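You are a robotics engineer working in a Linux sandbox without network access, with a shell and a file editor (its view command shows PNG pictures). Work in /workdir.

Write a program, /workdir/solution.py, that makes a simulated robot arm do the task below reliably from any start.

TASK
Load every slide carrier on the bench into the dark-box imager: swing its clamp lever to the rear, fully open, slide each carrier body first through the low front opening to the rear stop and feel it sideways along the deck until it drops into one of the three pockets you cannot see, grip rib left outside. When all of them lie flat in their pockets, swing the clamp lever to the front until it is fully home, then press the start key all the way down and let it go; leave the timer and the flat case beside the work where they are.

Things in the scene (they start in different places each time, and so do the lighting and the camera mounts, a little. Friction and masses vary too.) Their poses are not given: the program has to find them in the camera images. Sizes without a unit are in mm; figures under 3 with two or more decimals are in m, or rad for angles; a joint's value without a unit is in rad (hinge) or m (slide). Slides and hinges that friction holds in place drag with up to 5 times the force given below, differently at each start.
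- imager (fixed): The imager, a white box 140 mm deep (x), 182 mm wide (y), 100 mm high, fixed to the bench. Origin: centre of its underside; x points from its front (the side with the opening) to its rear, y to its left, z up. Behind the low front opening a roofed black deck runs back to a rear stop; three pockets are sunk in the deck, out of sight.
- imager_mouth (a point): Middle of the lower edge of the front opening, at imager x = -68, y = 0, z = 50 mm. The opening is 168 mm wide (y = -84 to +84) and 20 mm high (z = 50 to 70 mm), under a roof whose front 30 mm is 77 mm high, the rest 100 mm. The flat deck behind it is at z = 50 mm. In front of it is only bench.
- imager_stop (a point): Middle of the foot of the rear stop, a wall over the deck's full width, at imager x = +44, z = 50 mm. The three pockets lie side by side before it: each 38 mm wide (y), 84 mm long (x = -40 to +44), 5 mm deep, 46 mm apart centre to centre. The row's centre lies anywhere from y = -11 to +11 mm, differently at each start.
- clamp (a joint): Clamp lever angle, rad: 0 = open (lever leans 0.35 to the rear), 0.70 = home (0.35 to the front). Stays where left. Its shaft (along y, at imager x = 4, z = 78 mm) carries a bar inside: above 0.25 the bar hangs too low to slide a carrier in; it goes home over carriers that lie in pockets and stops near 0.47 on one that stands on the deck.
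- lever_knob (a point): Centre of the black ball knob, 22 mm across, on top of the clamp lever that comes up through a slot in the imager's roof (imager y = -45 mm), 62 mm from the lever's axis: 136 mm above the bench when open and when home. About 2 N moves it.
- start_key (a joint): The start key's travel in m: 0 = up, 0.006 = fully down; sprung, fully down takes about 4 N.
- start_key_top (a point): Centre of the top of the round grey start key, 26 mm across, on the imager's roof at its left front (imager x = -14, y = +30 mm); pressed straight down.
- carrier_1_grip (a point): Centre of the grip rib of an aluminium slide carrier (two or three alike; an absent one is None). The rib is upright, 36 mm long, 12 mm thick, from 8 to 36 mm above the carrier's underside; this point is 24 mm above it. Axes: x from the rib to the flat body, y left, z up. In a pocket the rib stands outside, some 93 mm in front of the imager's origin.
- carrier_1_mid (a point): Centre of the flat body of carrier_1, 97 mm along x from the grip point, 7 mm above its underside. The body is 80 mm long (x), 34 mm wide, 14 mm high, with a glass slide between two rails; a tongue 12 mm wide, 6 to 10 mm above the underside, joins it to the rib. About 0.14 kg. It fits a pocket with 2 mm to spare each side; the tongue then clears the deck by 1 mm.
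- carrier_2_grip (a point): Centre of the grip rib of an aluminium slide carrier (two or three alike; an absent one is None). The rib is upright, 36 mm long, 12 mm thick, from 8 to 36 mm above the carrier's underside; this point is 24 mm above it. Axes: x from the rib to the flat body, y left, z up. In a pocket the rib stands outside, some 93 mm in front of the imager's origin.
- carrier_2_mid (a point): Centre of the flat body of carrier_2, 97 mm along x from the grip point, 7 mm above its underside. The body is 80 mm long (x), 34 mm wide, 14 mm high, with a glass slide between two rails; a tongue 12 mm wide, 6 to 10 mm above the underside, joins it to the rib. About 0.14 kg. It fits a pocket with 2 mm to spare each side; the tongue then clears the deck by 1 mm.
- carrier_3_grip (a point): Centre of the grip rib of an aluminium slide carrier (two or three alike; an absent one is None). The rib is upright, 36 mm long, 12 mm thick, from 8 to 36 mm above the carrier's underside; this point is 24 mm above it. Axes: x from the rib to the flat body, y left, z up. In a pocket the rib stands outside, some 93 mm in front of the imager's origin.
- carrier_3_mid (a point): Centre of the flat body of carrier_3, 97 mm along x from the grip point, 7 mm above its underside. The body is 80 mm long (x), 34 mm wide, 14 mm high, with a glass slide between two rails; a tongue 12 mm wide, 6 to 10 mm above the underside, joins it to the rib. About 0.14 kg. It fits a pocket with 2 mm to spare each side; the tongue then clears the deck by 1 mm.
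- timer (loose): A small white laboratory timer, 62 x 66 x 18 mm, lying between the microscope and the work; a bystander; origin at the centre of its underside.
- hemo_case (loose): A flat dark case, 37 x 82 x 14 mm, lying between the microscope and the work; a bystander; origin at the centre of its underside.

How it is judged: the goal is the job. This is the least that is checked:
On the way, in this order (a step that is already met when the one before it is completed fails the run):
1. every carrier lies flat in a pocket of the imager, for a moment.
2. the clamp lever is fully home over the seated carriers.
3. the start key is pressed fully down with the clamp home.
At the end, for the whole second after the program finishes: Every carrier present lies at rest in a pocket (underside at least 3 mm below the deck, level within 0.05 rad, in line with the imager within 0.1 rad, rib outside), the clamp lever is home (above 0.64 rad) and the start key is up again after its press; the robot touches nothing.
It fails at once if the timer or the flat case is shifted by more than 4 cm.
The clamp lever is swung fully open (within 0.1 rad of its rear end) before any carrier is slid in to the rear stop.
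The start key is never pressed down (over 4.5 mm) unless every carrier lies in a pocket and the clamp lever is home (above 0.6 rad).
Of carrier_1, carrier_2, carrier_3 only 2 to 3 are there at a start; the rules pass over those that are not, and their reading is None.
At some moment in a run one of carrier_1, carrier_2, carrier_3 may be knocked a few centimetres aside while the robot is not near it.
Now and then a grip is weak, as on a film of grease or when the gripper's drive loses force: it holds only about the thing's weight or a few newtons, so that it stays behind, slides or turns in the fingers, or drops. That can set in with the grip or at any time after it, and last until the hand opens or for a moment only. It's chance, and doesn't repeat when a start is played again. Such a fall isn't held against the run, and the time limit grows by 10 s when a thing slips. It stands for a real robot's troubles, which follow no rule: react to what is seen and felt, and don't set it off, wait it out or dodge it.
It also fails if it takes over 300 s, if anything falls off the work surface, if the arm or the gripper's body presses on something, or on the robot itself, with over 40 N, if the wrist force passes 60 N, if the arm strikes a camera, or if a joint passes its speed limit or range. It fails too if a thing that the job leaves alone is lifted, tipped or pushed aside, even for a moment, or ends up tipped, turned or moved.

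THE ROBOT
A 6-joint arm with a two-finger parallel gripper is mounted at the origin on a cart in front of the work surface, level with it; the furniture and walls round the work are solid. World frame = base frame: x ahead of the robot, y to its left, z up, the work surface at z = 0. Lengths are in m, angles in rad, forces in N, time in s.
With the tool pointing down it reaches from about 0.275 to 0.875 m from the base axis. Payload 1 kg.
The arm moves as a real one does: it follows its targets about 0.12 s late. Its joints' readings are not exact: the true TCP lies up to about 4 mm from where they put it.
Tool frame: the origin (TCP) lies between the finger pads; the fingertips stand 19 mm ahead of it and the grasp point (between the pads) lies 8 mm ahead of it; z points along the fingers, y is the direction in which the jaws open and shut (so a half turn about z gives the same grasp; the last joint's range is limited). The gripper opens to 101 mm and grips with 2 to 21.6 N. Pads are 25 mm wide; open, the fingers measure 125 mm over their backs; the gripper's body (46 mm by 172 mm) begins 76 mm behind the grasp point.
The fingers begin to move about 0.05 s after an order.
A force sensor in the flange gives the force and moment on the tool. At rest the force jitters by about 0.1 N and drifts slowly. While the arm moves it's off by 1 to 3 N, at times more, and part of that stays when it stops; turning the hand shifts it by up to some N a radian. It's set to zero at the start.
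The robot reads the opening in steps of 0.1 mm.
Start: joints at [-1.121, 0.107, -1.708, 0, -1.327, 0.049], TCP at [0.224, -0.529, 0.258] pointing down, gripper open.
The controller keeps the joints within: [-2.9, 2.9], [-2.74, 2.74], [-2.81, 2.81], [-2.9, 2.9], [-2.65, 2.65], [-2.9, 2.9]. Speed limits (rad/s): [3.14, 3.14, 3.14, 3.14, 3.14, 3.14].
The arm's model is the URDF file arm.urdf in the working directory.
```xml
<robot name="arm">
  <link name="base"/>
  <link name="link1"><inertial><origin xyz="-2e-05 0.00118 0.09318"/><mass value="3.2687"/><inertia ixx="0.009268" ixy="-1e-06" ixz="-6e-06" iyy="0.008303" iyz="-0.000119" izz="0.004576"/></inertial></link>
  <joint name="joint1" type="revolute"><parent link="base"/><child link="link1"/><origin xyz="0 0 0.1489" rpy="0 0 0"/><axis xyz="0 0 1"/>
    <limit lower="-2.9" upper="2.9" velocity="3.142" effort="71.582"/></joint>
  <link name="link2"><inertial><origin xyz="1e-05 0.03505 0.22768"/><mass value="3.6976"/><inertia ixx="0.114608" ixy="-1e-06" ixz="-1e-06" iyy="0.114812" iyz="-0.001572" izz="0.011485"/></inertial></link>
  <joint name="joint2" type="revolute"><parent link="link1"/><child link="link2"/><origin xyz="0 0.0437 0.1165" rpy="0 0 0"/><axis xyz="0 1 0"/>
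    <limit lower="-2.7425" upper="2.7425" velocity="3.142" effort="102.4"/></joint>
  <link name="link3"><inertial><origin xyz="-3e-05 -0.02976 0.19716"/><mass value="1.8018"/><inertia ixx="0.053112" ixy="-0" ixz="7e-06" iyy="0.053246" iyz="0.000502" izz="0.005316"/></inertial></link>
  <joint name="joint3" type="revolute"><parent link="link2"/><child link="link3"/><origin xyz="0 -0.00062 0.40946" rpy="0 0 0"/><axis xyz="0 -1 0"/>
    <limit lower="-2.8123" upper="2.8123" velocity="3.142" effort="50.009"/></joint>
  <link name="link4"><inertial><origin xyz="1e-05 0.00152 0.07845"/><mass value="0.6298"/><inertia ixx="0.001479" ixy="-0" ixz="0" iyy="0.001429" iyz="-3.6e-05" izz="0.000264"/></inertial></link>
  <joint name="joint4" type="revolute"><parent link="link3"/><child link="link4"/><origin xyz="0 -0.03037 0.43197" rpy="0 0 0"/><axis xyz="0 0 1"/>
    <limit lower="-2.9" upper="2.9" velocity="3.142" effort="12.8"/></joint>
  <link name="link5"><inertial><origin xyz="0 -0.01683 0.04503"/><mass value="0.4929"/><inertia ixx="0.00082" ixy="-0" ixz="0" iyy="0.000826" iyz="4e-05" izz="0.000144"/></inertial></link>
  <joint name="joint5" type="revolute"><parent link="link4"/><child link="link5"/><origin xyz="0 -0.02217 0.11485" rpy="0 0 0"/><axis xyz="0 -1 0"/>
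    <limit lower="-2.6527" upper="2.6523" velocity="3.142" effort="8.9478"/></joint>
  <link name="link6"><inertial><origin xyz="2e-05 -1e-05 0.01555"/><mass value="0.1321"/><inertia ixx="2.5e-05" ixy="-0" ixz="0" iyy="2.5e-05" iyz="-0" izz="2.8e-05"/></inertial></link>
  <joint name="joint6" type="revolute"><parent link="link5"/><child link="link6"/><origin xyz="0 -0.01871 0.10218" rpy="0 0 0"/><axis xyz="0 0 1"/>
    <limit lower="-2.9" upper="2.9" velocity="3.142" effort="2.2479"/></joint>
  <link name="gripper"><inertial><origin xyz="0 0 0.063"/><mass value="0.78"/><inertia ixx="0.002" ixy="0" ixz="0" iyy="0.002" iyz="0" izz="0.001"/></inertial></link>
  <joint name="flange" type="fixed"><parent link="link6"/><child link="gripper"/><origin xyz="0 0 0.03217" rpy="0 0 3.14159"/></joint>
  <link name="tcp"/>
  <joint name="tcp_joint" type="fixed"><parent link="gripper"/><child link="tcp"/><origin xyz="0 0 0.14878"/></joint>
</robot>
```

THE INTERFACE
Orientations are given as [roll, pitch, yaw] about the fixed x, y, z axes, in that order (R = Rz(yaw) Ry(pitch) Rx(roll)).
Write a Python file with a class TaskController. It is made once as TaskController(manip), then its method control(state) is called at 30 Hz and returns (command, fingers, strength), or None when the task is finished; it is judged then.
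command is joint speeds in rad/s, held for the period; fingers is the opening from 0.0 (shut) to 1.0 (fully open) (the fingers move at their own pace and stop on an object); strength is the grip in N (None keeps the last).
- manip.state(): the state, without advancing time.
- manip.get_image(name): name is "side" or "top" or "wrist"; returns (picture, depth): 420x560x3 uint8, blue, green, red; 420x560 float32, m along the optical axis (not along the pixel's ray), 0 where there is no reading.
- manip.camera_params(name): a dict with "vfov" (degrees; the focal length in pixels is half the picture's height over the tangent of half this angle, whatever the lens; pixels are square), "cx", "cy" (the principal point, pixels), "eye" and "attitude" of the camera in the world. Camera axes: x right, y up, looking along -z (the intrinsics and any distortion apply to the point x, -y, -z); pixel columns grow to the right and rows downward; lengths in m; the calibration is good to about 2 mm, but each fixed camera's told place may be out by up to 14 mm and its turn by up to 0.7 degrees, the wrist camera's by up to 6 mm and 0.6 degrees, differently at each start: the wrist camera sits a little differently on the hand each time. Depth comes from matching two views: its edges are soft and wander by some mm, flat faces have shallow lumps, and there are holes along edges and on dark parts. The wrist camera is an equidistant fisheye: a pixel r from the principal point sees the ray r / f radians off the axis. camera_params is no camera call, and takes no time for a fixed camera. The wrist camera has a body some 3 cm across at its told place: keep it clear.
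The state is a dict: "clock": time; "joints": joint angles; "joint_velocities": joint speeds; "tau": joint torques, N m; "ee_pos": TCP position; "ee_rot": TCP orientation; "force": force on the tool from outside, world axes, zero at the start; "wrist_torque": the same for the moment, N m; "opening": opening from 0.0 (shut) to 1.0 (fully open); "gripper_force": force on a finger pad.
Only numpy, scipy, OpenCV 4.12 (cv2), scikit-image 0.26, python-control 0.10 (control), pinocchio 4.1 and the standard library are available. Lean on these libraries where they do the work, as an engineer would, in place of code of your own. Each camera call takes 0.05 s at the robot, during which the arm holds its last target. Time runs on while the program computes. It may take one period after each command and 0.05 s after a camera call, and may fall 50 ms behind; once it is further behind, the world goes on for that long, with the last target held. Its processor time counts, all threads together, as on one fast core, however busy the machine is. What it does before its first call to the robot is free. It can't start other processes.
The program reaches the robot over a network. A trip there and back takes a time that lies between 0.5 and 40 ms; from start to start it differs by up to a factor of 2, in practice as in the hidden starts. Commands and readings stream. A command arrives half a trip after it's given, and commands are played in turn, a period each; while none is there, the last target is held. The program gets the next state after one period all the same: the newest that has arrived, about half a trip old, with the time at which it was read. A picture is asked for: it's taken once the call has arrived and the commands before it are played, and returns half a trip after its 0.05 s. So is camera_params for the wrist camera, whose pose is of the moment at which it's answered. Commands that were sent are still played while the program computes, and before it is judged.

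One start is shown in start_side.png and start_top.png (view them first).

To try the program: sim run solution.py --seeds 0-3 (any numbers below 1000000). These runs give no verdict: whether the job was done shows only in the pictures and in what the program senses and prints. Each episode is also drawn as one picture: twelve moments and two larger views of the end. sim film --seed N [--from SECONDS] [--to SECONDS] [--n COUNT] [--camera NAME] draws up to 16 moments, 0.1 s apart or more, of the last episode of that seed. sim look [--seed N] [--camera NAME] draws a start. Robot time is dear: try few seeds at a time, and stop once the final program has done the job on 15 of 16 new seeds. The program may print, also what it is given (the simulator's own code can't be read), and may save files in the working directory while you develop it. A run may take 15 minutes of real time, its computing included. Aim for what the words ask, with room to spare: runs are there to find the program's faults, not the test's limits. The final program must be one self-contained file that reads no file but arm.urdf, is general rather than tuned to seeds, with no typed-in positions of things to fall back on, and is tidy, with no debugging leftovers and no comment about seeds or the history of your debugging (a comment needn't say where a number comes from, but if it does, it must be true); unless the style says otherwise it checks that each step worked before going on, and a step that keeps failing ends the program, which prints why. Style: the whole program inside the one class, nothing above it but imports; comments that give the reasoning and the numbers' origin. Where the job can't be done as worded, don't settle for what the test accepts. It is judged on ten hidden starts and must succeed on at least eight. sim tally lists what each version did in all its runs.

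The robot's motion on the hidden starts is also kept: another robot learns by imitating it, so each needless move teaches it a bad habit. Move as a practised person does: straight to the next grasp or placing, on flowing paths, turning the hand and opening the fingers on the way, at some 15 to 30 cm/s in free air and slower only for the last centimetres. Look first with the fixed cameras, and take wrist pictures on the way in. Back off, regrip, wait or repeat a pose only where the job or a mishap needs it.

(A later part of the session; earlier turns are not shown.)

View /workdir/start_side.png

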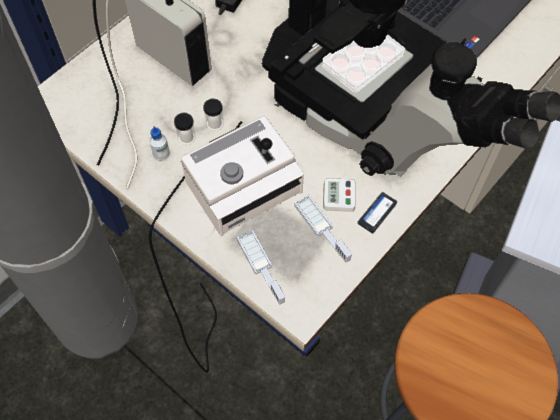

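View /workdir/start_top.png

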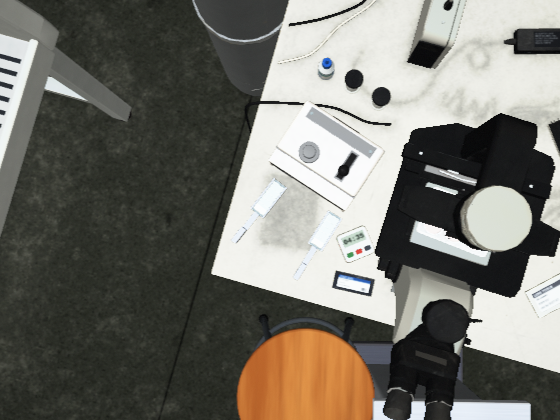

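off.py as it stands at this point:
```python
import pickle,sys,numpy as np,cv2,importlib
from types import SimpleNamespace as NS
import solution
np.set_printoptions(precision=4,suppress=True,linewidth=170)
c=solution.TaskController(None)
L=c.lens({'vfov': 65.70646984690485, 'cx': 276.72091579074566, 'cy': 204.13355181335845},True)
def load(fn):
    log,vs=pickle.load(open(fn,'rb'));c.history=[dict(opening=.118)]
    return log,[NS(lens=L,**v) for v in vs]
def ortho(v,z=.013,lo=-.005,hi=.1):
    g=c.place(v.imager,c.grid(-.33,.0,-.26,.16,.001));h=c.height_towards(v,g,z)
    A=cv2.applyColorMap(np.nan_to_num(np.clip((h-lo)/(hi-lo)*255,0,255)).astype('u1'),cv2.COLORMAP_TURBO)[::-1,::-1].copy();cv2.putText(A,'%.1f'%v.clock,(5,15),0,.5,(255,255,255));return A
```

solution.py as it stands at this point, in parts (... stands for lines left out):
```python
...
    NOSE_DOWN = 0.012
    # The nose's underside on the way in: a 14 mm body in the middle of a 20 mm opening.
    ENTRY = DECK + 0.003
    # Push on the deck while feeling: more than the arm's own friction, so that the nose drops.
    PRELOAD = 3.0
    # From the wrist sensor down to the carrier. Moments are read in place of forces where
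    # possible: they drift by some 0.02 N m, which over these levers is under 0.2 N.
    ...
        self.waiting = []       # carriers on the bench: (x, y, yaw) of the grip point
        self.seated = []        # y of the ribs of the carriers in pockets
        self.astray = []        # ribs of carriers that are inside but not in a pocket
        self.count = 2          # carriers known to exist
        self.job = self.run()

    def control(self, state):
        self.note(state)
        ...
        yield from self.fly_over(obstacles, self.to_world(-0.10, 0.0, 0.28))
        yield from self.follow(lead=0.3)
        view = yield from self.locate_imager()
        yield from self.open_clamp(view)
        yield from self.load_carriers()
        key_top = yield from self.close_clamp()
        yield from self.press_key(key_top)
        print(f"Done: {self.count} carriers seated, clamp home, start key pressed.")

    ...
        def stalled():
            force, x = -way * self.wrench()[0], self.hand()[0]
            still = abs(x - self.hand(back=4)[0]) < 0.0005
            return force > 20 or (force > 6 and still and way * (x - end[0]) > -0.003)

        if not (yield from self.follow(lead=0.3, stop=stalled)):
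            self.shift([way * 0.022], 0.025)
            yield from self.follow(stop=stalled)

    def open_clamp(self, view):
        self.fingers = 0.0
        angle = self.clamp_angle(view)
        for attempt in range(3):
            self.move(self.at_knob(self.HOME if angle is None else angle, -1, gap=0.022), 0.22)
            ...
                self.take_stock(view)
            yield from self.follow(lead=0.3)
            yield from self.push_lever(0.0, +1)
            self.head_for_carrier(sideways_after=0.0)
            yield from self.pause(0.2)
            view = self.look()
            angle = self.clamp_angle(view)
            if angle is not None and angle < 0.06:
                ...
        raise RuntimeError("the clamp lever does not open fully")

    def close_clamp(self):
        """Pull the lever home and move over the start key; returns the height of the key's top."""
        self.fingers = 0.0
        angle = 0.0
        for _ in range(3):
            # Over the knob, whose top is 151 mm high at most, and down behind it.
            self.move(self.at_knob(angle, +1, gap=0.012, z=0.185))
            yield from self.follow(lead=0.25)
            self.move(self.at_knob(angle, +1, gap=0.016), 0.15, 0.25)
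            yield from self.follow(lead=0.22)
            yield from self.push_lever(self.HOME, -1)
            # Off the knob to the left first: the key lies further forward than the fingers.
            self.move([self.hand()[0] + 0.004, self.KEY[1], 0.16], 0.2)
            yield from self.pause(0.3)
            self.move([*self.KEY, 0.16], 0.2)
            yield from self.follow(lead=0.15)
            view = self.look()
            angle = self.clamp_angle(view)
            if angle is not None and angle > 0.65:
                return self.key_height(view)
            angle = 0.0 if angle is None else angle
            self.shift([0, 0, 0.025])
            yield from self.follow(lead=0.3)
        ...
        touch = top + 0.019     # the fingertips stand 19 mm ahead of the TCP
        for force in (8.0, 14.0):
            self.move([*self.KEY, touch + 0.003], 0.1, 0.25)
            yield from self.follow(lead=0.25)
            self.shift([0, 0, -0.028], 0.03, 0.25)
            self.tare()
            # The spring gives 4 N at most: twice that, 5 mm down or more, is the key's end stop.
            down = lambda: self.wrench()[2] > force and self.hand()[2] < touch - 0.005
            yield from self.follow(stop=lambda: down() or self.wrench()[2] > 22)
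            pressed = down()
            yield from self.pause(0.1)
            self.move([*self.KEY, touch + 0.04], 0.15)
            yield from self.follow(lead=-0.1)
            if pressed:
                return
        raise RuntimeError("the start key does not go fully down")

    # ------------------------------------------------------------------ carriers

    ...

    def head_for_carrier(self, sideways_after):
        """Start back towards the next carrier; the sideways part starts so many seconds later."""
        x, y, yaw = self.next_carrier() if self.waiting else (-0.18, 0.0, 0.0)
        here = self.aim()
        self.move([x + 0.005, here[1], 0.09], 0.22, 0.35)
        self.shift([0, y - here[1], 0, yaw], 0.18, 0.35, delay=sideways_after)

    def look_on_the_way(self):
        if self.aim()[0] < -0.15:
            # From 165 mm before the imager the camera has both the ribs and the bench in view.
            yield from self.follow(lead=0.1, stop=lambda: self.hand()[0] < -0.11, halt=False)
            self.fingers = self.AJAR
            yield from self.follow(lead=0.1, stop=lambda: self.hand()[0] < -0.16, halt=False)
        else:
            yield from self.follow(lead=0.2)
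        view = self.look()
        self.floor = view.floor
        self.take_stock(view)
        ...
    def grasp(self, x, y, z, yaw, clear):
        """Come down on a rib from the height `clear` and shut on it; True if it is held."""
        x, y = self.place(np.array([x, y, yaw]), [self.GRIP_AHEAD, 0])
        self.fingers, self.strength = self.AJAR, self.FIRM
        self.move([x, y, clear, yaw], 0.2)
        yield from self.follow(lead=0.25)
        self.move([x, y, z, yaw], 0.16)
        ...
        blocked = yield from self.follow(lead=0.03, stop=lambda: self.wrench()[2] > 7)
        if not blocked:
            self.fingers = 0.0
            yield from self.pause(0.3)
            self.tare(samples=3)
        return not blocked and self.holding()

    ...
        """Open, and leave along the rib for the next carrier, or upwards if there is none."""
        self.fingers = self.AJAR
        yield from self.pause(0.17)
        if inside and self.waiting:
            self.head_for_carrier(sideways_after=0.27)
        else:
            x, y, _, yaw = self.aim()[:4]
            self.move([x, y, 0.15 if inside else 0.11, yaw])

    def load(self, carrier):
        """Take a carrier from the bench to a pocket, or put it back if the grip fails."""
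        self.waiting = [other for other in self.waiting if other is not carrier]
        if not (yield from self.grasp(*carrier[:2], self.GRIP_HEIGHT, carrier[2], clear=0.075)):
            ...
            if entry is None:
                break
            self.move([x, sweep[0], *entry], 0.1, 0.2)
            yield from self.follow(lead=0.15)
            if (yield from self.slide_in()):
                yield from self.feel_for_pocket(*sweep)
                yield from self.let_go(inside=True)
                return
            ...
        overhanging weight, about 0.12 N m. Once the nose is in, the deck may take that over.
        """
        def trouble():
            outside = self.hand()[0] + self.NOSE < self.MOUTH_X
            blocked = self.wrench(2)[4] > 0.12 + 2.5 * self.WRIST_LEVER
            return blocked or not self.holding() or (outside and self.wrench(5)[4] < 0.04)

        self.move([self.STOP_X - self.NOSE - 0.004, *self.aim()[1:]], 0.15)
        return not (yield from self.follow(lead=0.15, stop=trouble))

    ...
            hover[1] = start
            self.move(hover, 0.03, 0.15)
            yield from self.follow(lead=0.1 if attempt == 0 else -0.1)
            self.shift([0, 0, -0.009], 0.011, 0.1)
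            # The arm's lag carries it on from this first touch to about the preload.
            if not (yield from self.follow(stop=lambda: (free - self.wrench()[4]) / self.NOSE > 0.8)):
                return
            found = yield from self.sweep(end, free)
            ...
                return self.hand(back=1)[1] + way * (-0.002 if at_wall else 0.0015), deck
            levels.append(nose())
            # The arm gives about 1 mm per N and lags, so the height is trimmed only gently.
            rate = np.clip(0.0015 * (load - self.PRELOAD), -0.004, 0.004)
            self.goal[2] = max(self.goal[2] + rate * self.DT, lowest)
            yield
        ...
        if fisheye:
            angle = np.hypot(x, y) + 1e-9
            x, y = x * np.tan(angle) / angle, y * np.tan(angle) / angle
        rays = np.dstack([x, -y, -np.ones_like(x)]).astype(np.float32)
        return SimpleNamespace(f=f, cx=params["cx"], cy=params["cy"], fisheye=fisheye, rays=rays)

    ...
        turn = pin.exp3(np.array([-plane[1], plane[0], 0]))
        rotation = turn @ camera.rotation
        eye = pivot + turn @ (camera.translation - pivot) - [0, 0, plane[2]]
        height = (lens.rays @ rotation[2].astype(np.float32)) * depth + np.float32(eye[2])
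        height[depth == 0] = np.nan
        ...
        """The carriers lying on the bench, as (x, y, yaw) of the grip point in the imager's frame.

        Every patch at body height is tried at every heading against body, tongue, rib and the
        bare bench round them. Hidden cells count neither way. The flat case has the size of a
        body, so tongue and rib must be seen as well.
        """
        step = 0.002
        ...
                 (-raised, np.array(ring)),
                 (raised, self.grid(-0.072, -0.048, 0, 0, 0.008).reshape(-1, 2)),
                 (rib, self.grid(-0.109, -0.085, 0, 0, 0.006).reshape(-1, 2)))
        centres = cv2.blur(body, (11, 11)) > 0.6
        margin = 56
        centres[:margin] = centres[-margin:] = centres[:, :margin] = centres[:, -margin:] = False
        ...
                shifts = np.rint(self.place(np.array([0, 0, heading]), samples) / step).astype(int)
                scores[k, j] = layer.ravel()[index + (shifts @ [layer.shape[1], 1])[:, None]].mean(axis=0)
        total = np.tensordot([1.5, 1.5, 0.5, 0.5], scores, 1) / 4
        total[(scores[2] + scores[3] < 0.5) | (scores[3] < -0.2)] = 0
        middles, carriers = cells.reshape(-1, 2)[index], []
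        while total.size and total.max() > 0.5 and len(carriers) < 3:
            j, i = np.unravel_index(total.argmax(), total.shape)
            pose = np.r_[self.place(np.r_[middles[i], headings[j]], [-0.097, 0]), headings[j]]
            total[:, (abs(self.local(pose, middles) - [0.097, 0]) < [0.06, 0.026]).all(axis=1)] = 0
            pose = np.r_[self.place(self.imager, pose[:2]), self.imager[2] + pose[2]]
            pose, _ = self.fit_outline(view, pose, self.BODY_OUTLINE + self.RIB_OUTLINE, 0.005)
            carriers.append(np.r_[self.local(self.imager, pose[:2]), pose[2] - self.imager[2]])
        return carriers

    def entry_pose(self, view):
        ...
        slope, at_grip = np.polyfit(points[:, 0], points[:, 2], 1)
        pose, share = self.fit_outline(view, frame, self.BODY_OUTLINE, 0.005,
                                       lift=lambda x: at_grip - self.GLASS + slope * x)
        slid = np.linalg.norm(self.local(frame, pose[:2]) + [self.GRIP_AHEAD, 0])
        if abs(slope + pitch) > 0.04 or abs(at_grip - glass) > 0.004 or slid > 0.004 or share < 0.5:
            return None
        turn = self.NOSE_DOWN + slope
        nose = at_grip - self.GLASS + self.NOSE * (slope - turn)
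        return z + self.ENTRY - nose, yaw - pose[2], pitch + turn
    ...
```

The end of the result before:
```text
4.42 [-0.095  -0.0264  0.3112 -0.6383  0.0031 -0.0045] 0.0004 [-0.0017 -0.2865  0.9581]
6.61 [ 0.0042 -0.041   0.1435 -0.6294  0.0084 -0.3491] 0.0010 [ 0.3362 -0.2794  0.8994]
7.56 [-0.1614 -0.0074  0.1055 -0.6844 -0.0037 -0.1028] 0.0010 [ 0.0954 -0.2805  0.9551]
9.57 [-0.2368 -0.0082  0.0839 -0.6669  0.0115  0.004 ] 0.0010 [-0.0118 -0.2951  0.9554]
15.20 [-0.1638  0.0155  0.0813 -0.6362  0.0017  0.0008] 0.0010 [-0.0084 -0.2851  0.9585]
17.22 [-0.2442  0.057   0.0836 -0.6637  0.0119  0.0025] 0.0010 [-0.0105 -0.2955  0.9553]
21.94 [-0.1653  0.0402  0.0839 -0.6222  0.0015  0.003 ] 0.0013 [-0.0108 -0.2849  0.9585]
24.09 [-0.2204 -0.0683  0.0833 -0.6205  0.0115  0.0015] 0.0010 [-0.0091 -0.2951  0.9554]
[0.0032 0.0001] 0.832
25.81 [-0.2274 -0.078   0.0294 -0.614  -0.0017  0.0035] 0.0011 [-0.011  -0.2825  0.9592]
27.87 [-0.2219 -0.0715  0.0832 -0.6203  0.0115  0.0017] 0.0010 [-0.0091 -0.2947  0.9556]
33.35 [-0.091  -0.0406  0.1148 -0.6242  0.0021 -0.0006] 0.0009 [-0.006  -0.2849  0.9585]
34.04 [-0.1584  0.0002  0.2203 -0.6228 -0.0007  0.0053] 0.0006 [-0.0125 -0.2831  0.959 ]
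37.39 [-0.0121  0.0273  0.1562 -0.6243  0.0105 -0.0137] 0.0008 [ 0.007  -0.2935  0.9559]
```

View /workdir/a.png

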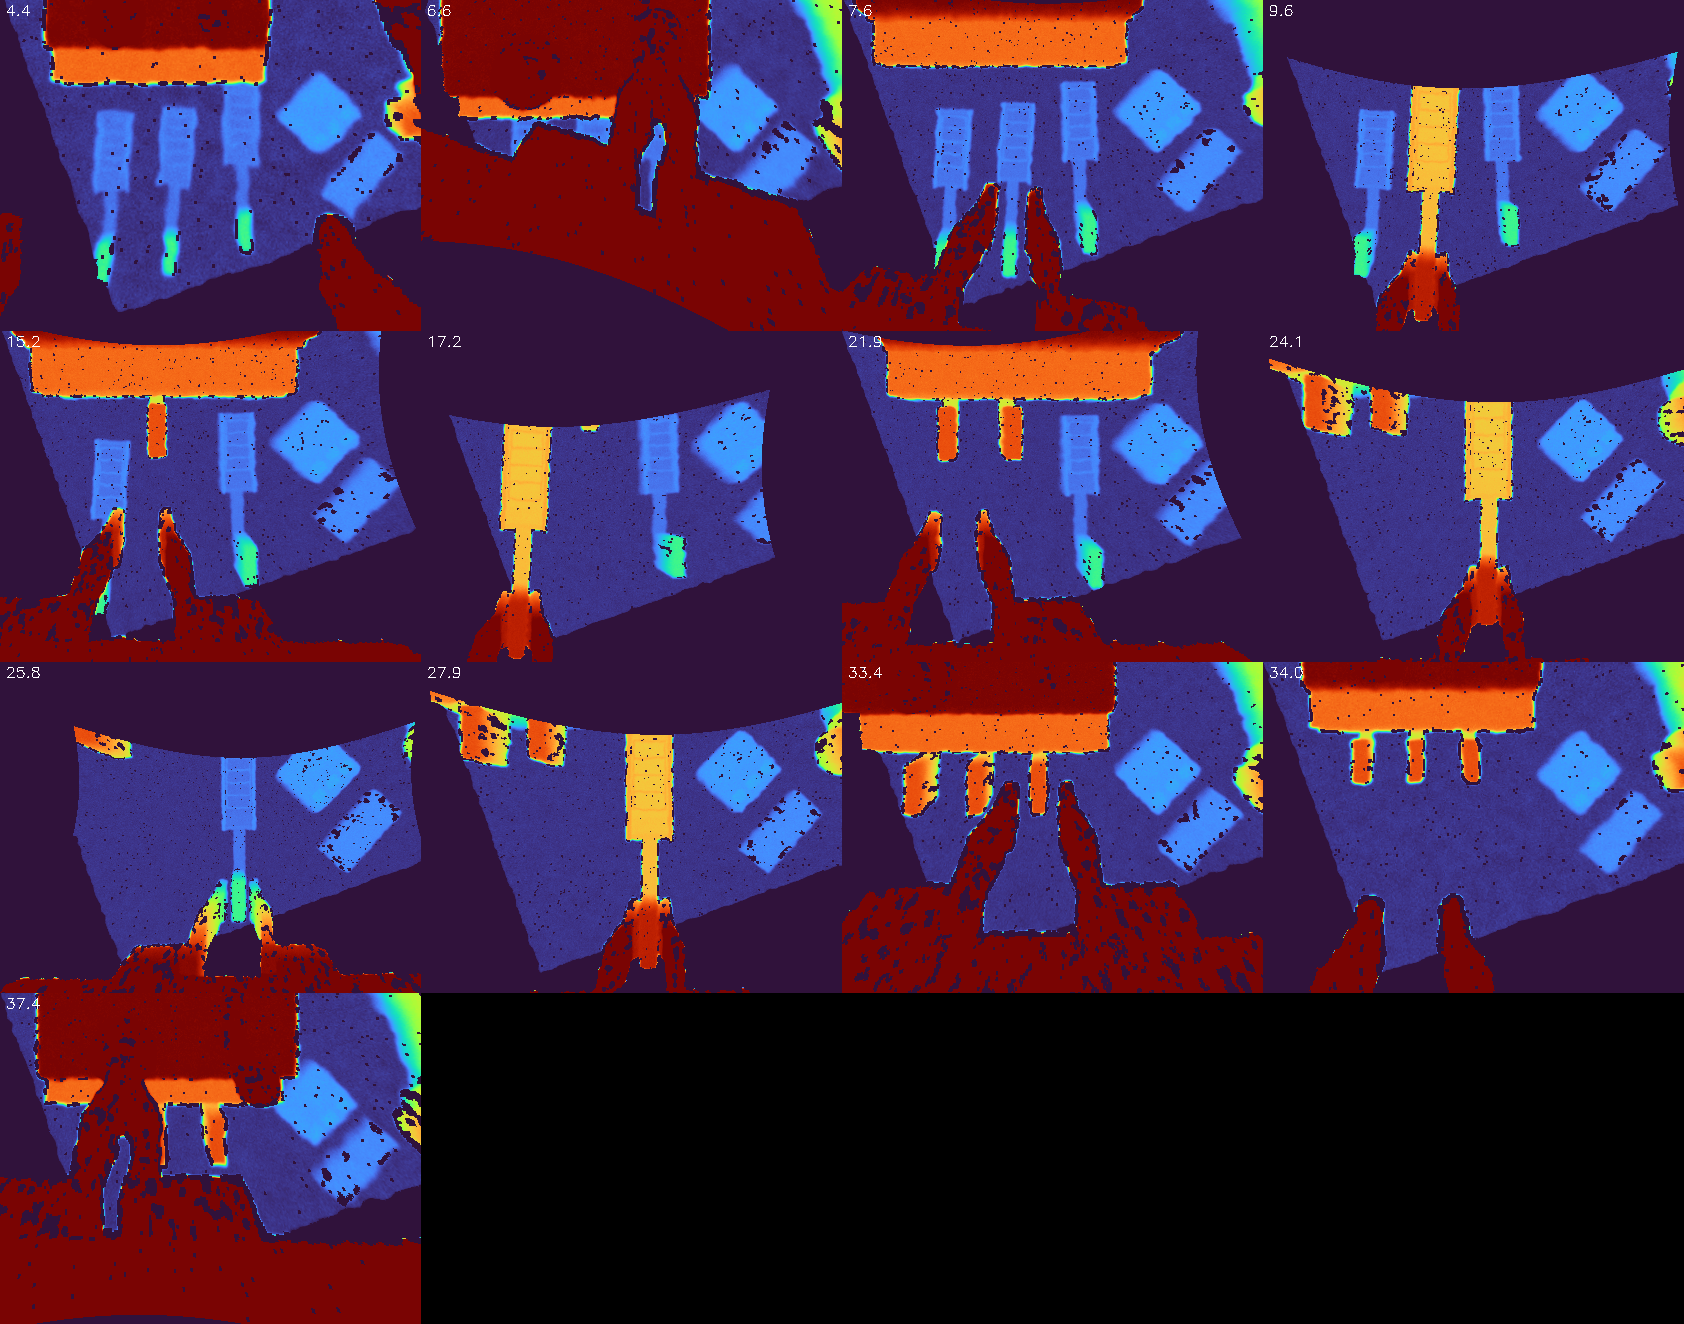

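```bash
cd /workdir; python3 - <<'E'
s=open('solution.py').read()
def R(a,b):
    global s
    assert s.count(a)==1,(s.count(a),a); s=s.replace(a,b)
R('''        yield from self.open_clamp(view)
        yield from self.load_carriers()
        key_top = yield from self.close_clamp()
''','''        key_top = self.key_height(view)
        yield from self.open_clamp(view)
        yield from self.load_carriers()
        yield from self.close_clamp()
''')
R('''< 0.0005
            return force > 20 or (force > 6 and still and way * (x - end[0]) > -0.003)''','''< 0.0009
            return force > 20 or (force > 6 and still and way * (x - end[0]) > -0.004)''')
R('''            yield from self.follow(stop=stalled)

''','''            yield from self.follow(stop=stalled)
        # The arm is springy and its target is by now well past the knob: take that back.
        self.move(self.at_knob(angle, -way, gap=0.004), 0.1, 0.15)

''')
R('''            self.head_for_carrier(sideways_after=0.0)
            yield from self.pause(0.2)
''','''            self.head_for_carrier(sideways_after=0.1)
            yield from self.pause(0.27)
''')
R('''        """Pull the lever home and move over the start key; returns the height of the key's top."""''','''        """Pull the lever home, and see from over the start key that it is."""''')
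R('''            # Off the knob to the left first: the key lies further forward than the fingers.
            self.move([self.hand()[0] + 0.004, self.KEY[1], 0.16], 0.2)
            yield from self.pause(0.3)
            self.move([*self.KEY, 0.16], 0.2)
''','''            # Off the knob to the left first: the key lies further forward than the fingers.
            self.move([self.aim()[0], self.KEY[1], 0.16], 0.2, delay=0.17)
            self.move([*self.KEY, 0.16], 0.2, delay=0.42)
''')
R('''                return self.key_height(view)
''','''                return
''')
R('''            if pressed:
                return
''','''            if pressed:
                self.require(self.key_height(self.look()) > top - 0.003, "the start key has not come up again")
                return
''')
R('''        if self.aim()[0] < -0.15:
            # From 165 mm before the imager the camera has both the ribs and the bench in view.
            yield from self.follow(lead=0.1, stop=lambda: self.hand()[0] < -0.11, halt=False)
            self.fingers = self.AJAR
            yield from self.follow(lead=0.1, stop=lambda: self.hand()[0] < -0.16, halt=False)
        else:
            yield from self.follow(lead=0.2)
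        view''','''        """Take stock while the hand passes a place that shows both the ribs and the bench."""
        if self.aim()[0] < -0.18:       # bound for a carrier: further back, the ribs leave the picture
            yield from self.follow(stop=lambda: self.hand()[0] < -0.06, halt=False)
            self.fingers = self.AJAR
            yield from self.follow(stop=lambda: self.hand()[0] < -0.16, halt=False)
        else:                           # rising: the fingers must be clear above the ribs
            yield from self.follow(stop=lambda: self.hand()[2] > 0.125 and self.hand()[0] > -0.17, halt=False)
        view''')
R("else (-0.18, 0.0, 0.0)","else (-0.20, 0.0, 0.0)")
R('''            yield from self.pause(0.3)
            self.tare(samples=3)
''','''            yield from self.pause(0.1)
            self.tare(samples=4)        # at rest, and the pads have not met the rib yet
            yield from self.pause(0.17)
''')
R('''        if inside and self.waiting:
            self.head_for_carrier(sideways_after=0.27)
        else:
            x, y, _, yaw = self.aim()[:4]
            self.move([x, y, 0.15 if inside else 0.11, yaw])
''','''        if inside and self.waiting:
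            self.head_for_carrier(sideways_after=0.27)
            return
        x, y, _, yaw = self.aim()[:4]
        self.move([x, y, 0.165 if inside else 0.135, yaw], 0.2)
        if x < -0.16:
            self.shift([-0.16 - x], 0.2, delay=0.25)
''')
R('''            yield from self.follow(lead=0.15)
            if (yield from self.slide_in()):
                yield from self.feel_for_pocket(*sweep)
                yield from self.let''','''            yield from self.follow(lead=0.25)
            if (yield from self.slide_in()):
                yield from self.feel_for_pocket(*sweep)
                yield from self.let''')
R("outside = self.hand()[0] + self.NOSE <","outside = self.hand()[0] + self.overhang <")
R("self.move([self.STOP_X - self.NOSE - 0.004, *self.aim()[1:]], 0.15)","self.move([self.STOP_X - self.overhang - 0.004, *self.aim()[1:]], 0.15)")
R("        self.count = 2          # carriers known to exist\n","        self.count = 2          # carriers known to exist\n        self.overhang = self.NOSE   # from the TCP to the nose of the carrier now held\n")
R("        self.fingers, self.strength = self.AJAR, self.FIRM\n        self.move","        self.fingers, self.strength, self.overhang = self.AJAR, self.FIRM, self.NOSE\n        self.move")
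R('''        slid = np.linalg.norm(self.local(frame, pose[:2]) + [self.GRIP_AHEAD, 0])
        if abs(slope + pitch) > 0.04 or abs(at_grip - glass) > 0.004 or slid > 0.004 or share < 0.5:
            return None
''','''        # Only the body's near end is in view, and blur moves that some 1.5 mm towards the nose.
        overhang = self.local(frame, pose[:2])[0] + self.CARRIER_LENGTH - 0.0015
        if share < 0.5 or abs(slope + pitch) > 0.04 or abs(at_grip - glass) > 0.005 or abs(overhang - self.NOSE) > 0.007:
            return None
        self.overhang = overhang
''')
R("    # Push on the deck while feeling: more than the arm's own friction, so that the nose drops.\n    PRELOAD = 3.0","    # Push on the deck while feeling: enough for the springy arm to drop the nose by some mm,\n    # too little to turn the rib in the pads.\n    PRELOAD = 2.4")
R("self.shift([0, 0, -0.009], 0.011, 0.1)","self.shift([0, 0, -0.009], 0.010, 0.1)")
R("/ self.NOSE > 0.8)","/ self.NOSE > 0.6)")
R("np.clip(0.0015 * (load","np.clip(0.002 * (load")
R('''Hidden cells count neither way. The flat case has the size of a
        body, so tongue and rib must be seen as well.''','''Hidden cells count neither way. The flat case has the size of a
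        body, but it and the timer are 4 mm or more higher than a carrier's glass.''')
R("        total[(scores[2] + scores[3] < 0.5) | (scores[3] < -0.2)] = 0\n","        total[(scores[2] < -0.2) | (scores[3] < -0.2)] = 0\n")
R("centres = cv2.blur(body, (11, 11)) > 0.6","centres = cv2.blur(np.float32(abs(low - self.GLASS) < 0.0027), (9, 9)) > 0.55")
R('''            pose, _ = self.fit_outline(view, pose, self.BODY_OUTLINE + self.RIB_OUTLINE, 0.005)
            carriers.append(np.r_[self.local(self.imager, pose[:2]), pose[2] - self.imager[2]])
''','''            pose, share = self.fit_outline(view, pose, self.BODY_OUTLINE + self.RIB_OUTLINE, 0.005)
            if share > 0.3:
                carriers.append(np.r_[self.local(self.imager, pose[:2]), pose[2] - self.imager[2]])
''')
open('solution.py','w').write(s)
E
cat > t4.py <<'E'
from off import *
import time
for fn in sys.argv[1:]:
  log,vs=load(fn)
  for v in vs:
    c.imager=v.imager;t=time.time();C=c.find_carriers(v);t=time.time()-t
    print('%.2f %.3f'%(v.clock,t),sorted([(k*1000).round(1) for k in C],key=lambda k:k[1]),[(round(r.x*1e3,1),round(r.y*1e3,1),round(r.top*1e3,1)) for r in c.find_ribs(v)].__repr__().replace('np.float64','').replace('np.float32',''))
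E
OMP_NUM_THREADS=1 python3 t4.py data/r_19879279.pkl data/r_19848869.pkl;  cat solution.py p_dev.txt > dev.py; sim run dev.py --seeds 3-6
```

```text
4.42 0.055 [array([-221.6,  -81.7,    3.5]), array([-243.8,  -10.5,  -60.1]), array([-248.7,   52.5,  -48.7])] []
6.61 0.019 [] []
7.56 0.036 [array([-218.5,  -78.8,   16.8]), array([-238.9,   -7.1,  -65.8]), array([-246. ,   55.8,  -58.5])] []
9.57 0.029 [array([-217.3,  -80.1,   16.1]), array([-246.7,   53.3,  -45. ])] []
15.20 0.028 [array([-219.2,  -78.4,   13.2]), array([-246.2,   56.2,  -60.5])] [((-93.3), (4.5), (81.1))]
17.22 0.022 [array([-219.3,  -79.4,    3.6])] []
21.94 0.024 [array([-221.9,  -79.7,   12. ])] [((-94.8), (4.4), (81.0)), ((-95.8), (47.0), (81.1))]
24.09 0.017 [] [((-94.5), (-0.2), (81.0)), ((-94.5), (42.8), (81.0))]
25.81 0.027 [array([-224.1,  -79.2,   12.3])] []
27.87 0.019 [] [((-94.5), (-0.1), (81.0)), ((-94.5), (43.0), (81.0))]
33.35 0.017 [] []
34.04 0.016 [] [((-93.5), (47.7), (81.0)), ((-92.5), (-39.6), (81.1)), ((-92.5), (3.9), (81.2))]
37.39 0.017 [] [((-89.5), (-36.3), (81.1))]
4.48 0.035 [array([-233.3,  -15.8,  -31.7]), array([-224.2,   35.9,   12.5])] []
6.83 0.018 [] []
7.79 0.034 [array([-244.6,   -8.4,  -41.6]), array([-236.7,   42.5,   15.4])] []
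9.81 0.026 [array([-235.3,   41.2,   16. ])] []
14.93 0.025 [array([-235.8,   43.1,    3.3])] [((-92.6), (-0.6), (80.9))]
16.95 0.016 [] []
21.27 0.016 [] []
21.95 0.016 [] [((-91.5), (-0.2), (80.8)), ((-92.5), (42.1), (80.9))]
25.54 0.017 [] [((-89.5), (1.4), (80.7))]
seed 3: ran (34.07 s, 0.07 s of it while the program computed)
  peaks (forces smoothed over 0.04 s; joint_speed as a share of its limit): {'wrist_N': 12.91, 'joint_speed': 0.37}
  printed:
    4.5 key_height 0.12153965
    4.5 clamp_angle 0.48500000000000054
    4.5 find_ribs []
    4.5 find_carriers [array([-0.2384, -0.0089, -0.0451]), array([-0.2264,  0.0449,  0.0138]), array([-0.245 , -0.085 ,  0.0889])]
    6.5 push_lever None [   4.3  -41.2  148.     0.5   11.8 -352.4] [-9.39 -0.17  6.19 -0.32  1.53 -0.56]
    6.8 clamp_angle 0.005000000000000143
    7.7 find_ribs []
    7.7 find_carriers [array([-0.2392, -0.01  , -0.0453]), array([-0.2454, -0.0844,  0.0745]), array([-0.228 ,  0.0442,  0.0042])]
    8.9 grasp True [-237.1  -10.    28.4  -45.5   -0.2    0. ] [ 0.15 -0.58  0.92 -0.05 -0.03 -0.03]
    8.9 plan_sweep [-0.014  0.016]
    9.7 entry_pose [ 0.0828 -0.0004  0.0064]
    11.0 slide_in True [-106.6  -14.    82.7   -1.1    5.8   -0.1] [ 0.3  -0.06 -1.04  0.01  0.07 -0.  ]
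    13.3 sweep [-0.0009  0.0778] [-93.4  -3.   75.1   1.3   8.2   1.1] [-0.01  0.3  -0.36  0.12  0.07  0.04]
    13.9 feel_for_pocket None [-92.5  -0.4  72.6  -0.4  -5.4   0.8] [-0.3  -0.44 -0.01 -0.02  0.09 -0.01]
    14.7 find_ribs [(array([-0.0952, -0.    , -0.002 ,  0.0808, -0.0035]), True)]
    14.7 find_carriers [array([-0.2478, -0.0836,  0.0735]), array([-0.2298,  0.0452, -0.0003])]
    15.9 grasp True [-227.8   45.2   28.4   -0.7    0.    -0.2] [-0.53 -0.81  1.19 -0.08 -0.03 -0.02]
    15.9 plan_sweep [0.04  0.054]
    16.7 entry_pose [ 0.0835 -0.0002  0.0123]
    17.9 slide_in True [-111.8   40.    83.4   -0.9   12.    -0.1] [-1.72  0.19 -1.65  0.01  0.11  0.  ]
    19.6 sweep [0.0447 0.0782] [-95.1  43.4  77.4   0.3  12.6   2.4] [-0.81  0.09 -0.26  0.07  0.08  0.01]
    20.1 feel_for_pocket None [-95.1  45.2  73.8  -0.1   0.7   0.6] [-1.56 -0.12 -0.86 -0.02  0.08 -0.01]
    20.9 find_ribs [(array([-0.0925,  0.0004, -0.0028,  0.0808,  0.0037]), True), (array([-0.0935,  0.0435, -0.0092,  0.0808,  0.0045]), True)]
    20.9 find_carriers [array([-0.2466, -0.0833,  0.0631])]
    22.3 grasp True [-244.5  -82.9   28.3   63.8    0.     0. ] [-0.31 -0.02  1.8  -0.06 -0.01 -0.02]
    22.3 plan_sweep [-0.0531 -0.0391]
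    23.0 entry_pose [ 0.0831 -0.0003  0.0116]
    24.4 slide_in True [-108.9  -53.    83.    -1.    11.1   -0.1] [ 0.26  0.44 -1.58  0.01  0.1  -0.  ]
    26.2 sweep [-0.0479  0.0777] [-94.3 -48.7  77.2   0.2  12.    4.3] [ 1.81  0.8  -0.39  0.02  0.05  0.  ]
    26.7 feel_for_pocket None [-94.3 -47.3  73.2   0.1   0.2   0.9] [ 0.23  0.28 -0.79  0.    0.14 -0.  ]
    27.5 find_ribs [(array([-0.0905, -0.0473, -0.0161,  0.0808, -0.0175]), True), (array([-0.0905, -0.0025, -0.0173,  0.0806, -0.0156]), True), (array([-0.0905,  0.0415, -0.0353,  0.0806, -0.0293]), True)]
    27.5 find_carriers []
    29.8 push_lever None [   7.6  -43.   153.1   -0.4  -24.7 -342.4] [ 9.18 -1.27  4.87 -0.52 -1.65  0.56]
    30.8 clamp_angle 0.6900000000000007
    32.8 key_height 0.12177904
    32.8 press_key None [-14.4  29.5 179.4  -0.2   1.   -1.5] [-0.19  0.24 -0.6   0.    0.01  0.  ]
    Done: 3 carriers seated, clamp home, start key pressed.
    data/r_20072987.pkl
seed 4: ran (34.2 s)
  peaks (forces smoothed over 0.04 s; joint_speed as a share of its limit): {'wrist_N': 13.09, 'joint_speed': 0.4}
  printed:
    4.5 key_height 0.12174193
    4.5 clamp_angle 0.4350000000000005
    4.5 find_ribs []
    4.5 find_carriers [array([-0.2393, -0.0108,  0.0002]), array([-0.221 ,  0.0516, -0.0218]), array([-0.2161, -0.0746,  0.0095])]
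    6.4 push_lever None [   4.6  -41.3  147.4    1.3   10.8 -351.9] [-7.47 -0.63  5.52 -0.31  1.37 -0.48]
    6.8 clamp_angle 1.3877787807814457e-16
    7.6 find_ribs []
    7.6 find_carriers [array([-0.2218,  0.0508, -0.0132]), array([-0.239 , -0.0109, -0.008 ]), array([-0.2184, -0.0747,  0.0077])]
    8.8 grasp True [-237.   -11.    28.4   -8.3   -0.1   -0.4] [-0.46 -0.46  1.17 -0.1  -0.03 -0.02]
    8.8 plan_sweep [-0.014  0.016]
    9.6 entry_pose [ 0.0837 -0.0017  0.0155]
    10.9 slide_in True [-106.4  -14.    83.6   -2.5   14.9    0. ] [-1.35  0.43 -1.29  0.03  0.13 -0.02]
    13.2 sweep [-0.0024  0.0771] [-93.7  -4.5  77.2   1.1  19.   -0.8] [-0.02  1.43 -1.05  0.1   0.15  0.01]
    13.7 feel_for_pocket None [-92.1  -1.6  73.6  -1.1   3.8   1.6] [-0.86  0.83 -1.11  0.02  0.14 -0.01]
    14.6 find_ribs [(array([-0.095 , -0.0008,  0.0072,  0.0808, -0.0018]), True)]
    14.6 find_carriers [array([-0.2208, -0.0737,  0.0054]), array([-0.2241,  0.0517, -0.0158])]
    15.8 grasp True [-222.1   51.6   28.4  -15.9    0.    -0.2] [-0.4   0.15  1.67 -0.06 -0.02 -0.02]
    15.8 plan_sweep [0.0512 0.0372]
    16.5 entry_pose [ 0.0835 -0.003   0.0117]
    17.7 slide_in True [-111.9   51.2   83.4   -3.7   11.4    0. ] [ 0.05  0.99 -1.12  0.03  0.12 -0.01]
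    19.9 sweep [0.043  0.0778] [-96.3  42.4  77.5  -6.1  15.8  -2.6] [ 0.21  1.36 -0.21  0.09  0.11  0.01]
    20.4 feel_for_pocket None [-94.4  42.   73.5  -6.5   0.7  -2. ] [-0.39  0.34  0.68 -0.01  0.09 -0.02]
    21.2 find_ribs [(array([-0.0933, -0.0005,  0.024 ,  0.0808, -0.0037]), True), (array([-0.0923,  0.0411,  0.    ,  0.0808, -0.0034]), True)]
    21.2 find_carriers [array([-0.2188, -0.0743,  0.0045])]
    22.5 grasp True [-216.7  -74.    28.4    5.1   -0.1    0.2] [-0.47 -0.61  1.21 -0.08 -0.02 -0.01]
    22.5 plan_sweep [-0.0547 -0.0407]
    23.3 entry_pose [ 0.0833 -0.0015  0.0127]
    24.5 slide_in True [-107.4  -54.7   83.2   -2.4   12.1    0. ] [ 0.27 -0.4  -1.72 -0.01  0.05  0.01]
    26.4 sweep [-0.0482  0.0772] [-94.6 -50.4  76.2   0.3  14.7   0.6] [-0.53 -0.03 -1.25  0.07  0.09  0.  ]
    26.9 feel_for_pocket None [-93.5 -47.5  73.2  -1.2   0.9   1.3] [-0.93 -0.53 -0.19 -0.01  0.11 -0.01]
    27.6 find_ribs [(array([-0.0905, -0.0474,  0.0107,  0.0808, -0.0183]), True), (array([-0.0905, -0.0035, -0.0107,  0.0807, -0.0176]), True), (array([-0.0905,  0.0385, -0.0174,  0.0805, -0.0383]), True)]
    27.6 find_carriers []
    29.9 push_lever None [   8.   -42.9  153.1   -1.   -21.5 -342.6] [ 8.21 -1.51  4.39 -0.48 -1.42  0.49]
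    30.9 clamp_angle 0.6800000000000007
    32.9 key_height 0.121928796
    32.9 press_key None [-14.4  29.6 179.6  -0.1   0.9  -1.5] [-0.71 -0.06  0.14  0.    0.02 -0.01]
    Done: 3 carriers seated, clamp home, start key pressed.
    data/r_20076063.pkl
seed 5: ran (33.75 s)
  peaks (forces smoothed over 0.04 s; joint_speed as a share of its limit): {'wrist_N': 15.73, 'joint_speed': 0.33}
  printed:
    4.5 key_height 0.122332454
    4.5 clamp_angle 0.40000000000000047
    4.5 find_ribs []
    4.5 find_carriers [array([-0.2396, -0.0164,  0.0613]), array([-0.2402, -0.0726, -0.0762])]
    6.3 push_lever None [   4.3  -40.9  146.9    1.7    8.2 -349.6] [-8.45  0.73  5.61 -0.18  1.42 -0.49]
    6.7 clamp_angle 0.015000000000000152
    7.5 find_ribs []
    7.5 find_carriers [array([-0.239 , -0.0177,  0.0612]), array([-0.2414, -0.0726, -0.0807])]
    8.8 grasp True [-236.9  -17.4   28.4   61.2   -0.2    0.1] [ 0.51 -0.39  1.28 -0.09 -0.04  0.  ]
    8.8 plan_sweep [-0.014  0.016]
    9.5 entry_pose [0.0825 0.0057 0.0091]
    10.2 slide_in False [-197.9  -14.1   82.6    2.7   16.1   -0.8] [-3.85 -0.1  -1.27 -0.01  0.6   0.04]
    11.1 entry_pose None
    The carrier slipped or did not go in: putting it down to grip it afresh.
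    12.8 put_back None [-236.9  -17.2   28.3   61.5   -0.4    0.9] [-0.27 -0.53  0.32 -0.04  0.01  0.03]
    13.7 find_ribs []
    13.7 find_carriers [array([-0.2392, -0.016 ,  0.0571]), array([-0.241 , -0.0723, -0.0899])]
    15.1 grasp True [-237.   -15.7   28.5   56.8   -0.2    0.3] [-0.16 -0.36  0.98 -0.09 -0.04 -0.01]
    15.1 plan_sweep [-0.014  0.016]
    15.9 entry_pose [0.0823 0.0063 0.0104]
    17.2 slide_in True [-106.6  -14.    82.2    5.5    9.9    0. ] [ 1.23  0.22 -0.92 -0.01  0.05 -0.  ]
    19.4 sweep [-0.0029  0.0768] [-94.   -4.8  76.    7.8  13.4  -0.2] [ 0.34  1.16 -0.96  0.09  0.04  0.02]
    19.9 feel_for_pocket None [-92.7  -2.1  72.6   6.4  -1.6   1.3] [ 0.21 -0.2  -0.07 -0.04  0.05 -0.02]
    20.7 find_ribs [(array([-0.093 , -0.0041,  0.0001,  0.0814,  0.0118]), True)]
    20.7 find_carriers [array([-0.2411, -0.0728, -0.0824])]
    21.9 grasp True [-239.1  -72.7   28.3  -82.4   -0.1    0. ] [ 0.05  0.23  0.93 -0.06 -0.02 -0.01]
    21.9 plan_sweep [-0.0561 -0.0421]
    22.7 entry_pose [0.0826 0.005  0.0106]
    24.0 slide_in True [-108.4  -56.    82.5    4.2   10.1    0. ] [-0.3  -0.32 -0.81 -0.01  0.09  0.03]
    25.9 sweep [-0.0486  0.0774] [-94.4 -50.3  76.1   6.2  12.4   1.3] [-0.38  0.23 -0.06  0.08  0.06  0.04]
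    26.4 feel_for_pocket None [-93.6 -47.9  73.    5.1  -1.1   0.9] [ 0.02 -0.05 -0.18 -0.01  0.09  0.01]
    27.2 find_ribs [(array([-0.0915, -0.0478,  0.0118,  0.0814, -0.0179]), True), (array([-0.0915, -0.004 , -0.032 ,  0.0813, -0.0295]), True)]
    27.2 find_carriers []
    29.4 push_lever None [   7.2  -42.4  151.2   -0.6  -18.3 -342.6] [ 8.21 -1.32  4.98 -0.47 -1.47  0.5 ]
    30.4 clamp_angle 0.6900000000000007
    32.5 key_height 0.12259952
    32.5 press_key None [-14.2  29.5 180.3  -0.3   0.8  -1.4] [-0.62 -0.41 -0.75 -0.03  0.03  0.03]
    Done: 2 carriers seated, clamp home, start key pressed.
    data/r_20075744.pkl
seed 6: ran (34.68 s, 0.27 s of it while the program computed)
  peaks (forces smoothed over 0.04 s; joint_speed as a share of its limit): {'wrist_N': 12.93, 'joint_speed': 0.4}
  printed:
    4.5 key_height 0.122307
    4.5 clamp_angle 0.5550000000000006
    4.5 find_ribs []
    4.5 find_carriers [array([-0.2571, -0.0136,  0.0497]), array([-0.2298,  0.0477, -0.0238]), array([-0.2547, -0.0874,  0.0646])]
    6.4 push_lever None [   4.   -41.3  147.3    0.1    7.5 -350.5] [-8.31  0.43  6.95 -0.3   1.32 -0.52]
    6.7 clamp_angle 0.005000000000000143
    7.5 find_ribs []
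    7.5 find_carriers [array([-0.2301,  0.045 , -0.0079]), array([-0.2554, -0.0863,  0.0373]), array([-0.2536, -0.0165,  0.0586])]
    8.8 grasp True [-251.5  -16.3   28.4   59.4   -0.2   -0.1] [-0.03 -0.3   1.15 -0.06 -0.04 -0.02]
    8.8 plan_sweep [-0.014  0.016]
    9.5 entry_pose [0.0838 0.0033 0.0213]
    10.9 slide_in True [-105.7  -13.9   83.7    2.8   20.9    0. ] [-0.1  -0.8  -1.4   0.02  0.06  0.  ]
    13.5 sweep [0.0011 0.0762] [-91.1  -0.7  77.9   5.6  24.4  -1.1] [ 0.3  -0.02 -1.53  0.09  0.05  0.04]
    14.1 feel_for_pocket None [-89.6   2.   73.4   3.6   8.9   1.7] [ 0.23 -0.   -1.31  0.04  0.08  0.03]
    14.9 find_ribs [(array([-0.093 ,  0.0011,  0.0008,  0.0813, -0.0027]), True)]
    14.9 find_carriers [array([-0.2558, -0.087 ,  0.0429]), array([-0.2304,  0.0464, -0.0239])]
    16.2 grasp True [-228.4   46.3   28.4  -23.8   -0.2   -0.1] [-0.51 -0.17  1.93 -0.06 -0.01 -0.02]
    16.2 plan_sweep [0.0411 0.0551]
    16.9 entry_pose [0.0827 0.0018 0.0092]
    18.1 slide_in True [-107.7   41.1   82.6    1.     8.7    0. ] [-0.02 -0.1  -0.78  0.01  0.1  -0.04]
    20.0 sweep [0.0478 0.0777] [-93.9  46.6  76.8   2.9  10.2   3.3] [0.05 0.79 0.74 0.08 0.08 0.02]
    20.5 feel_for_pocket None [-93.8  48.4  73.1   1.8  -2.3   0.8] [-0.89  0.08  0.41 -0.02  0.12 -0.02]
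    21.3 find_ribs [(array([-0.0932,  0.0025,  0.0154,  0.0811,  0.0071]), True), (array([-0.0932,  0.0469,  0.0083,  0.0812,  0.0036]), True)]
    21.3 find_carriers [array([-0.2558, -0.0863,  0.0357])]
    22.7 grasp True [-253.8  -86.    28.3   36.1    0.     0. ] [-0.31  0.38  0.86 -0.05 -0.02 -0.02]
    22.7 plan_sweep [-0.0503 -0.0363]
    23.5 entry_pose [0.0827 0.0024 0.0095]
    24.9 slide_in True [-108.2  -50.3   82.6    1.7    8.9   -0.1] [ 0.74  0.15 -1.51  0.01  0.09  0.01]
    26.7 sweep [-0.0441  0.0776] [-94.4 -45.3  76.5   3.9  10.2   3.1] [1.07 1.15 0.33 0.11 0.05 0.04]
    27.2 feel_for_pocket None [-94.  -43.4  73.2   2.5  -2.2   0.9] [ 0.64 -0.1   0.65 -0.03  0.09  0.02]
    28.0 find_ribs [(array([-0.0925, -0.0434,  0.0066,  0.0812, -0.0165]), True), (array([-0.0925,  0.0022, -0.0502,  0.0812, -0.046 ]), True), (array([-0.0925,  0.0453, -0.03  ,  0.0811, -0.0411]), True)]
    28.0 find_carriers []
    30.2 push_lever None [   6.8  -41.6  149.6    0.5  -16.4 -341.7] [ 7.99  0.49  5.04 -0.21 -1.4   0.48]
    31.1 clamp_angle 0.6850000000000007
    33.2 key_height 0.12224378
    33.2 press_key None [-14.3  29.4 180.2  -0.4   1.   -1.6] [-0.04  0.62 -0.79  0.03  0.   -0.02]
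    Done: 3 carriers seated, clamp home, start key pressed.
    data/r_20069534.pkl
seed 3 drawn, picture: /workdir/pics/film_18_3.png
seed 4 drawn, picture: /workdir/pics/film_18_4.png
seed 5 drawn, picture: /workdir/pics/film_18_5.png
seed 6 drawn, picture: /workdir/pics/film_18_6.png
4 run
```

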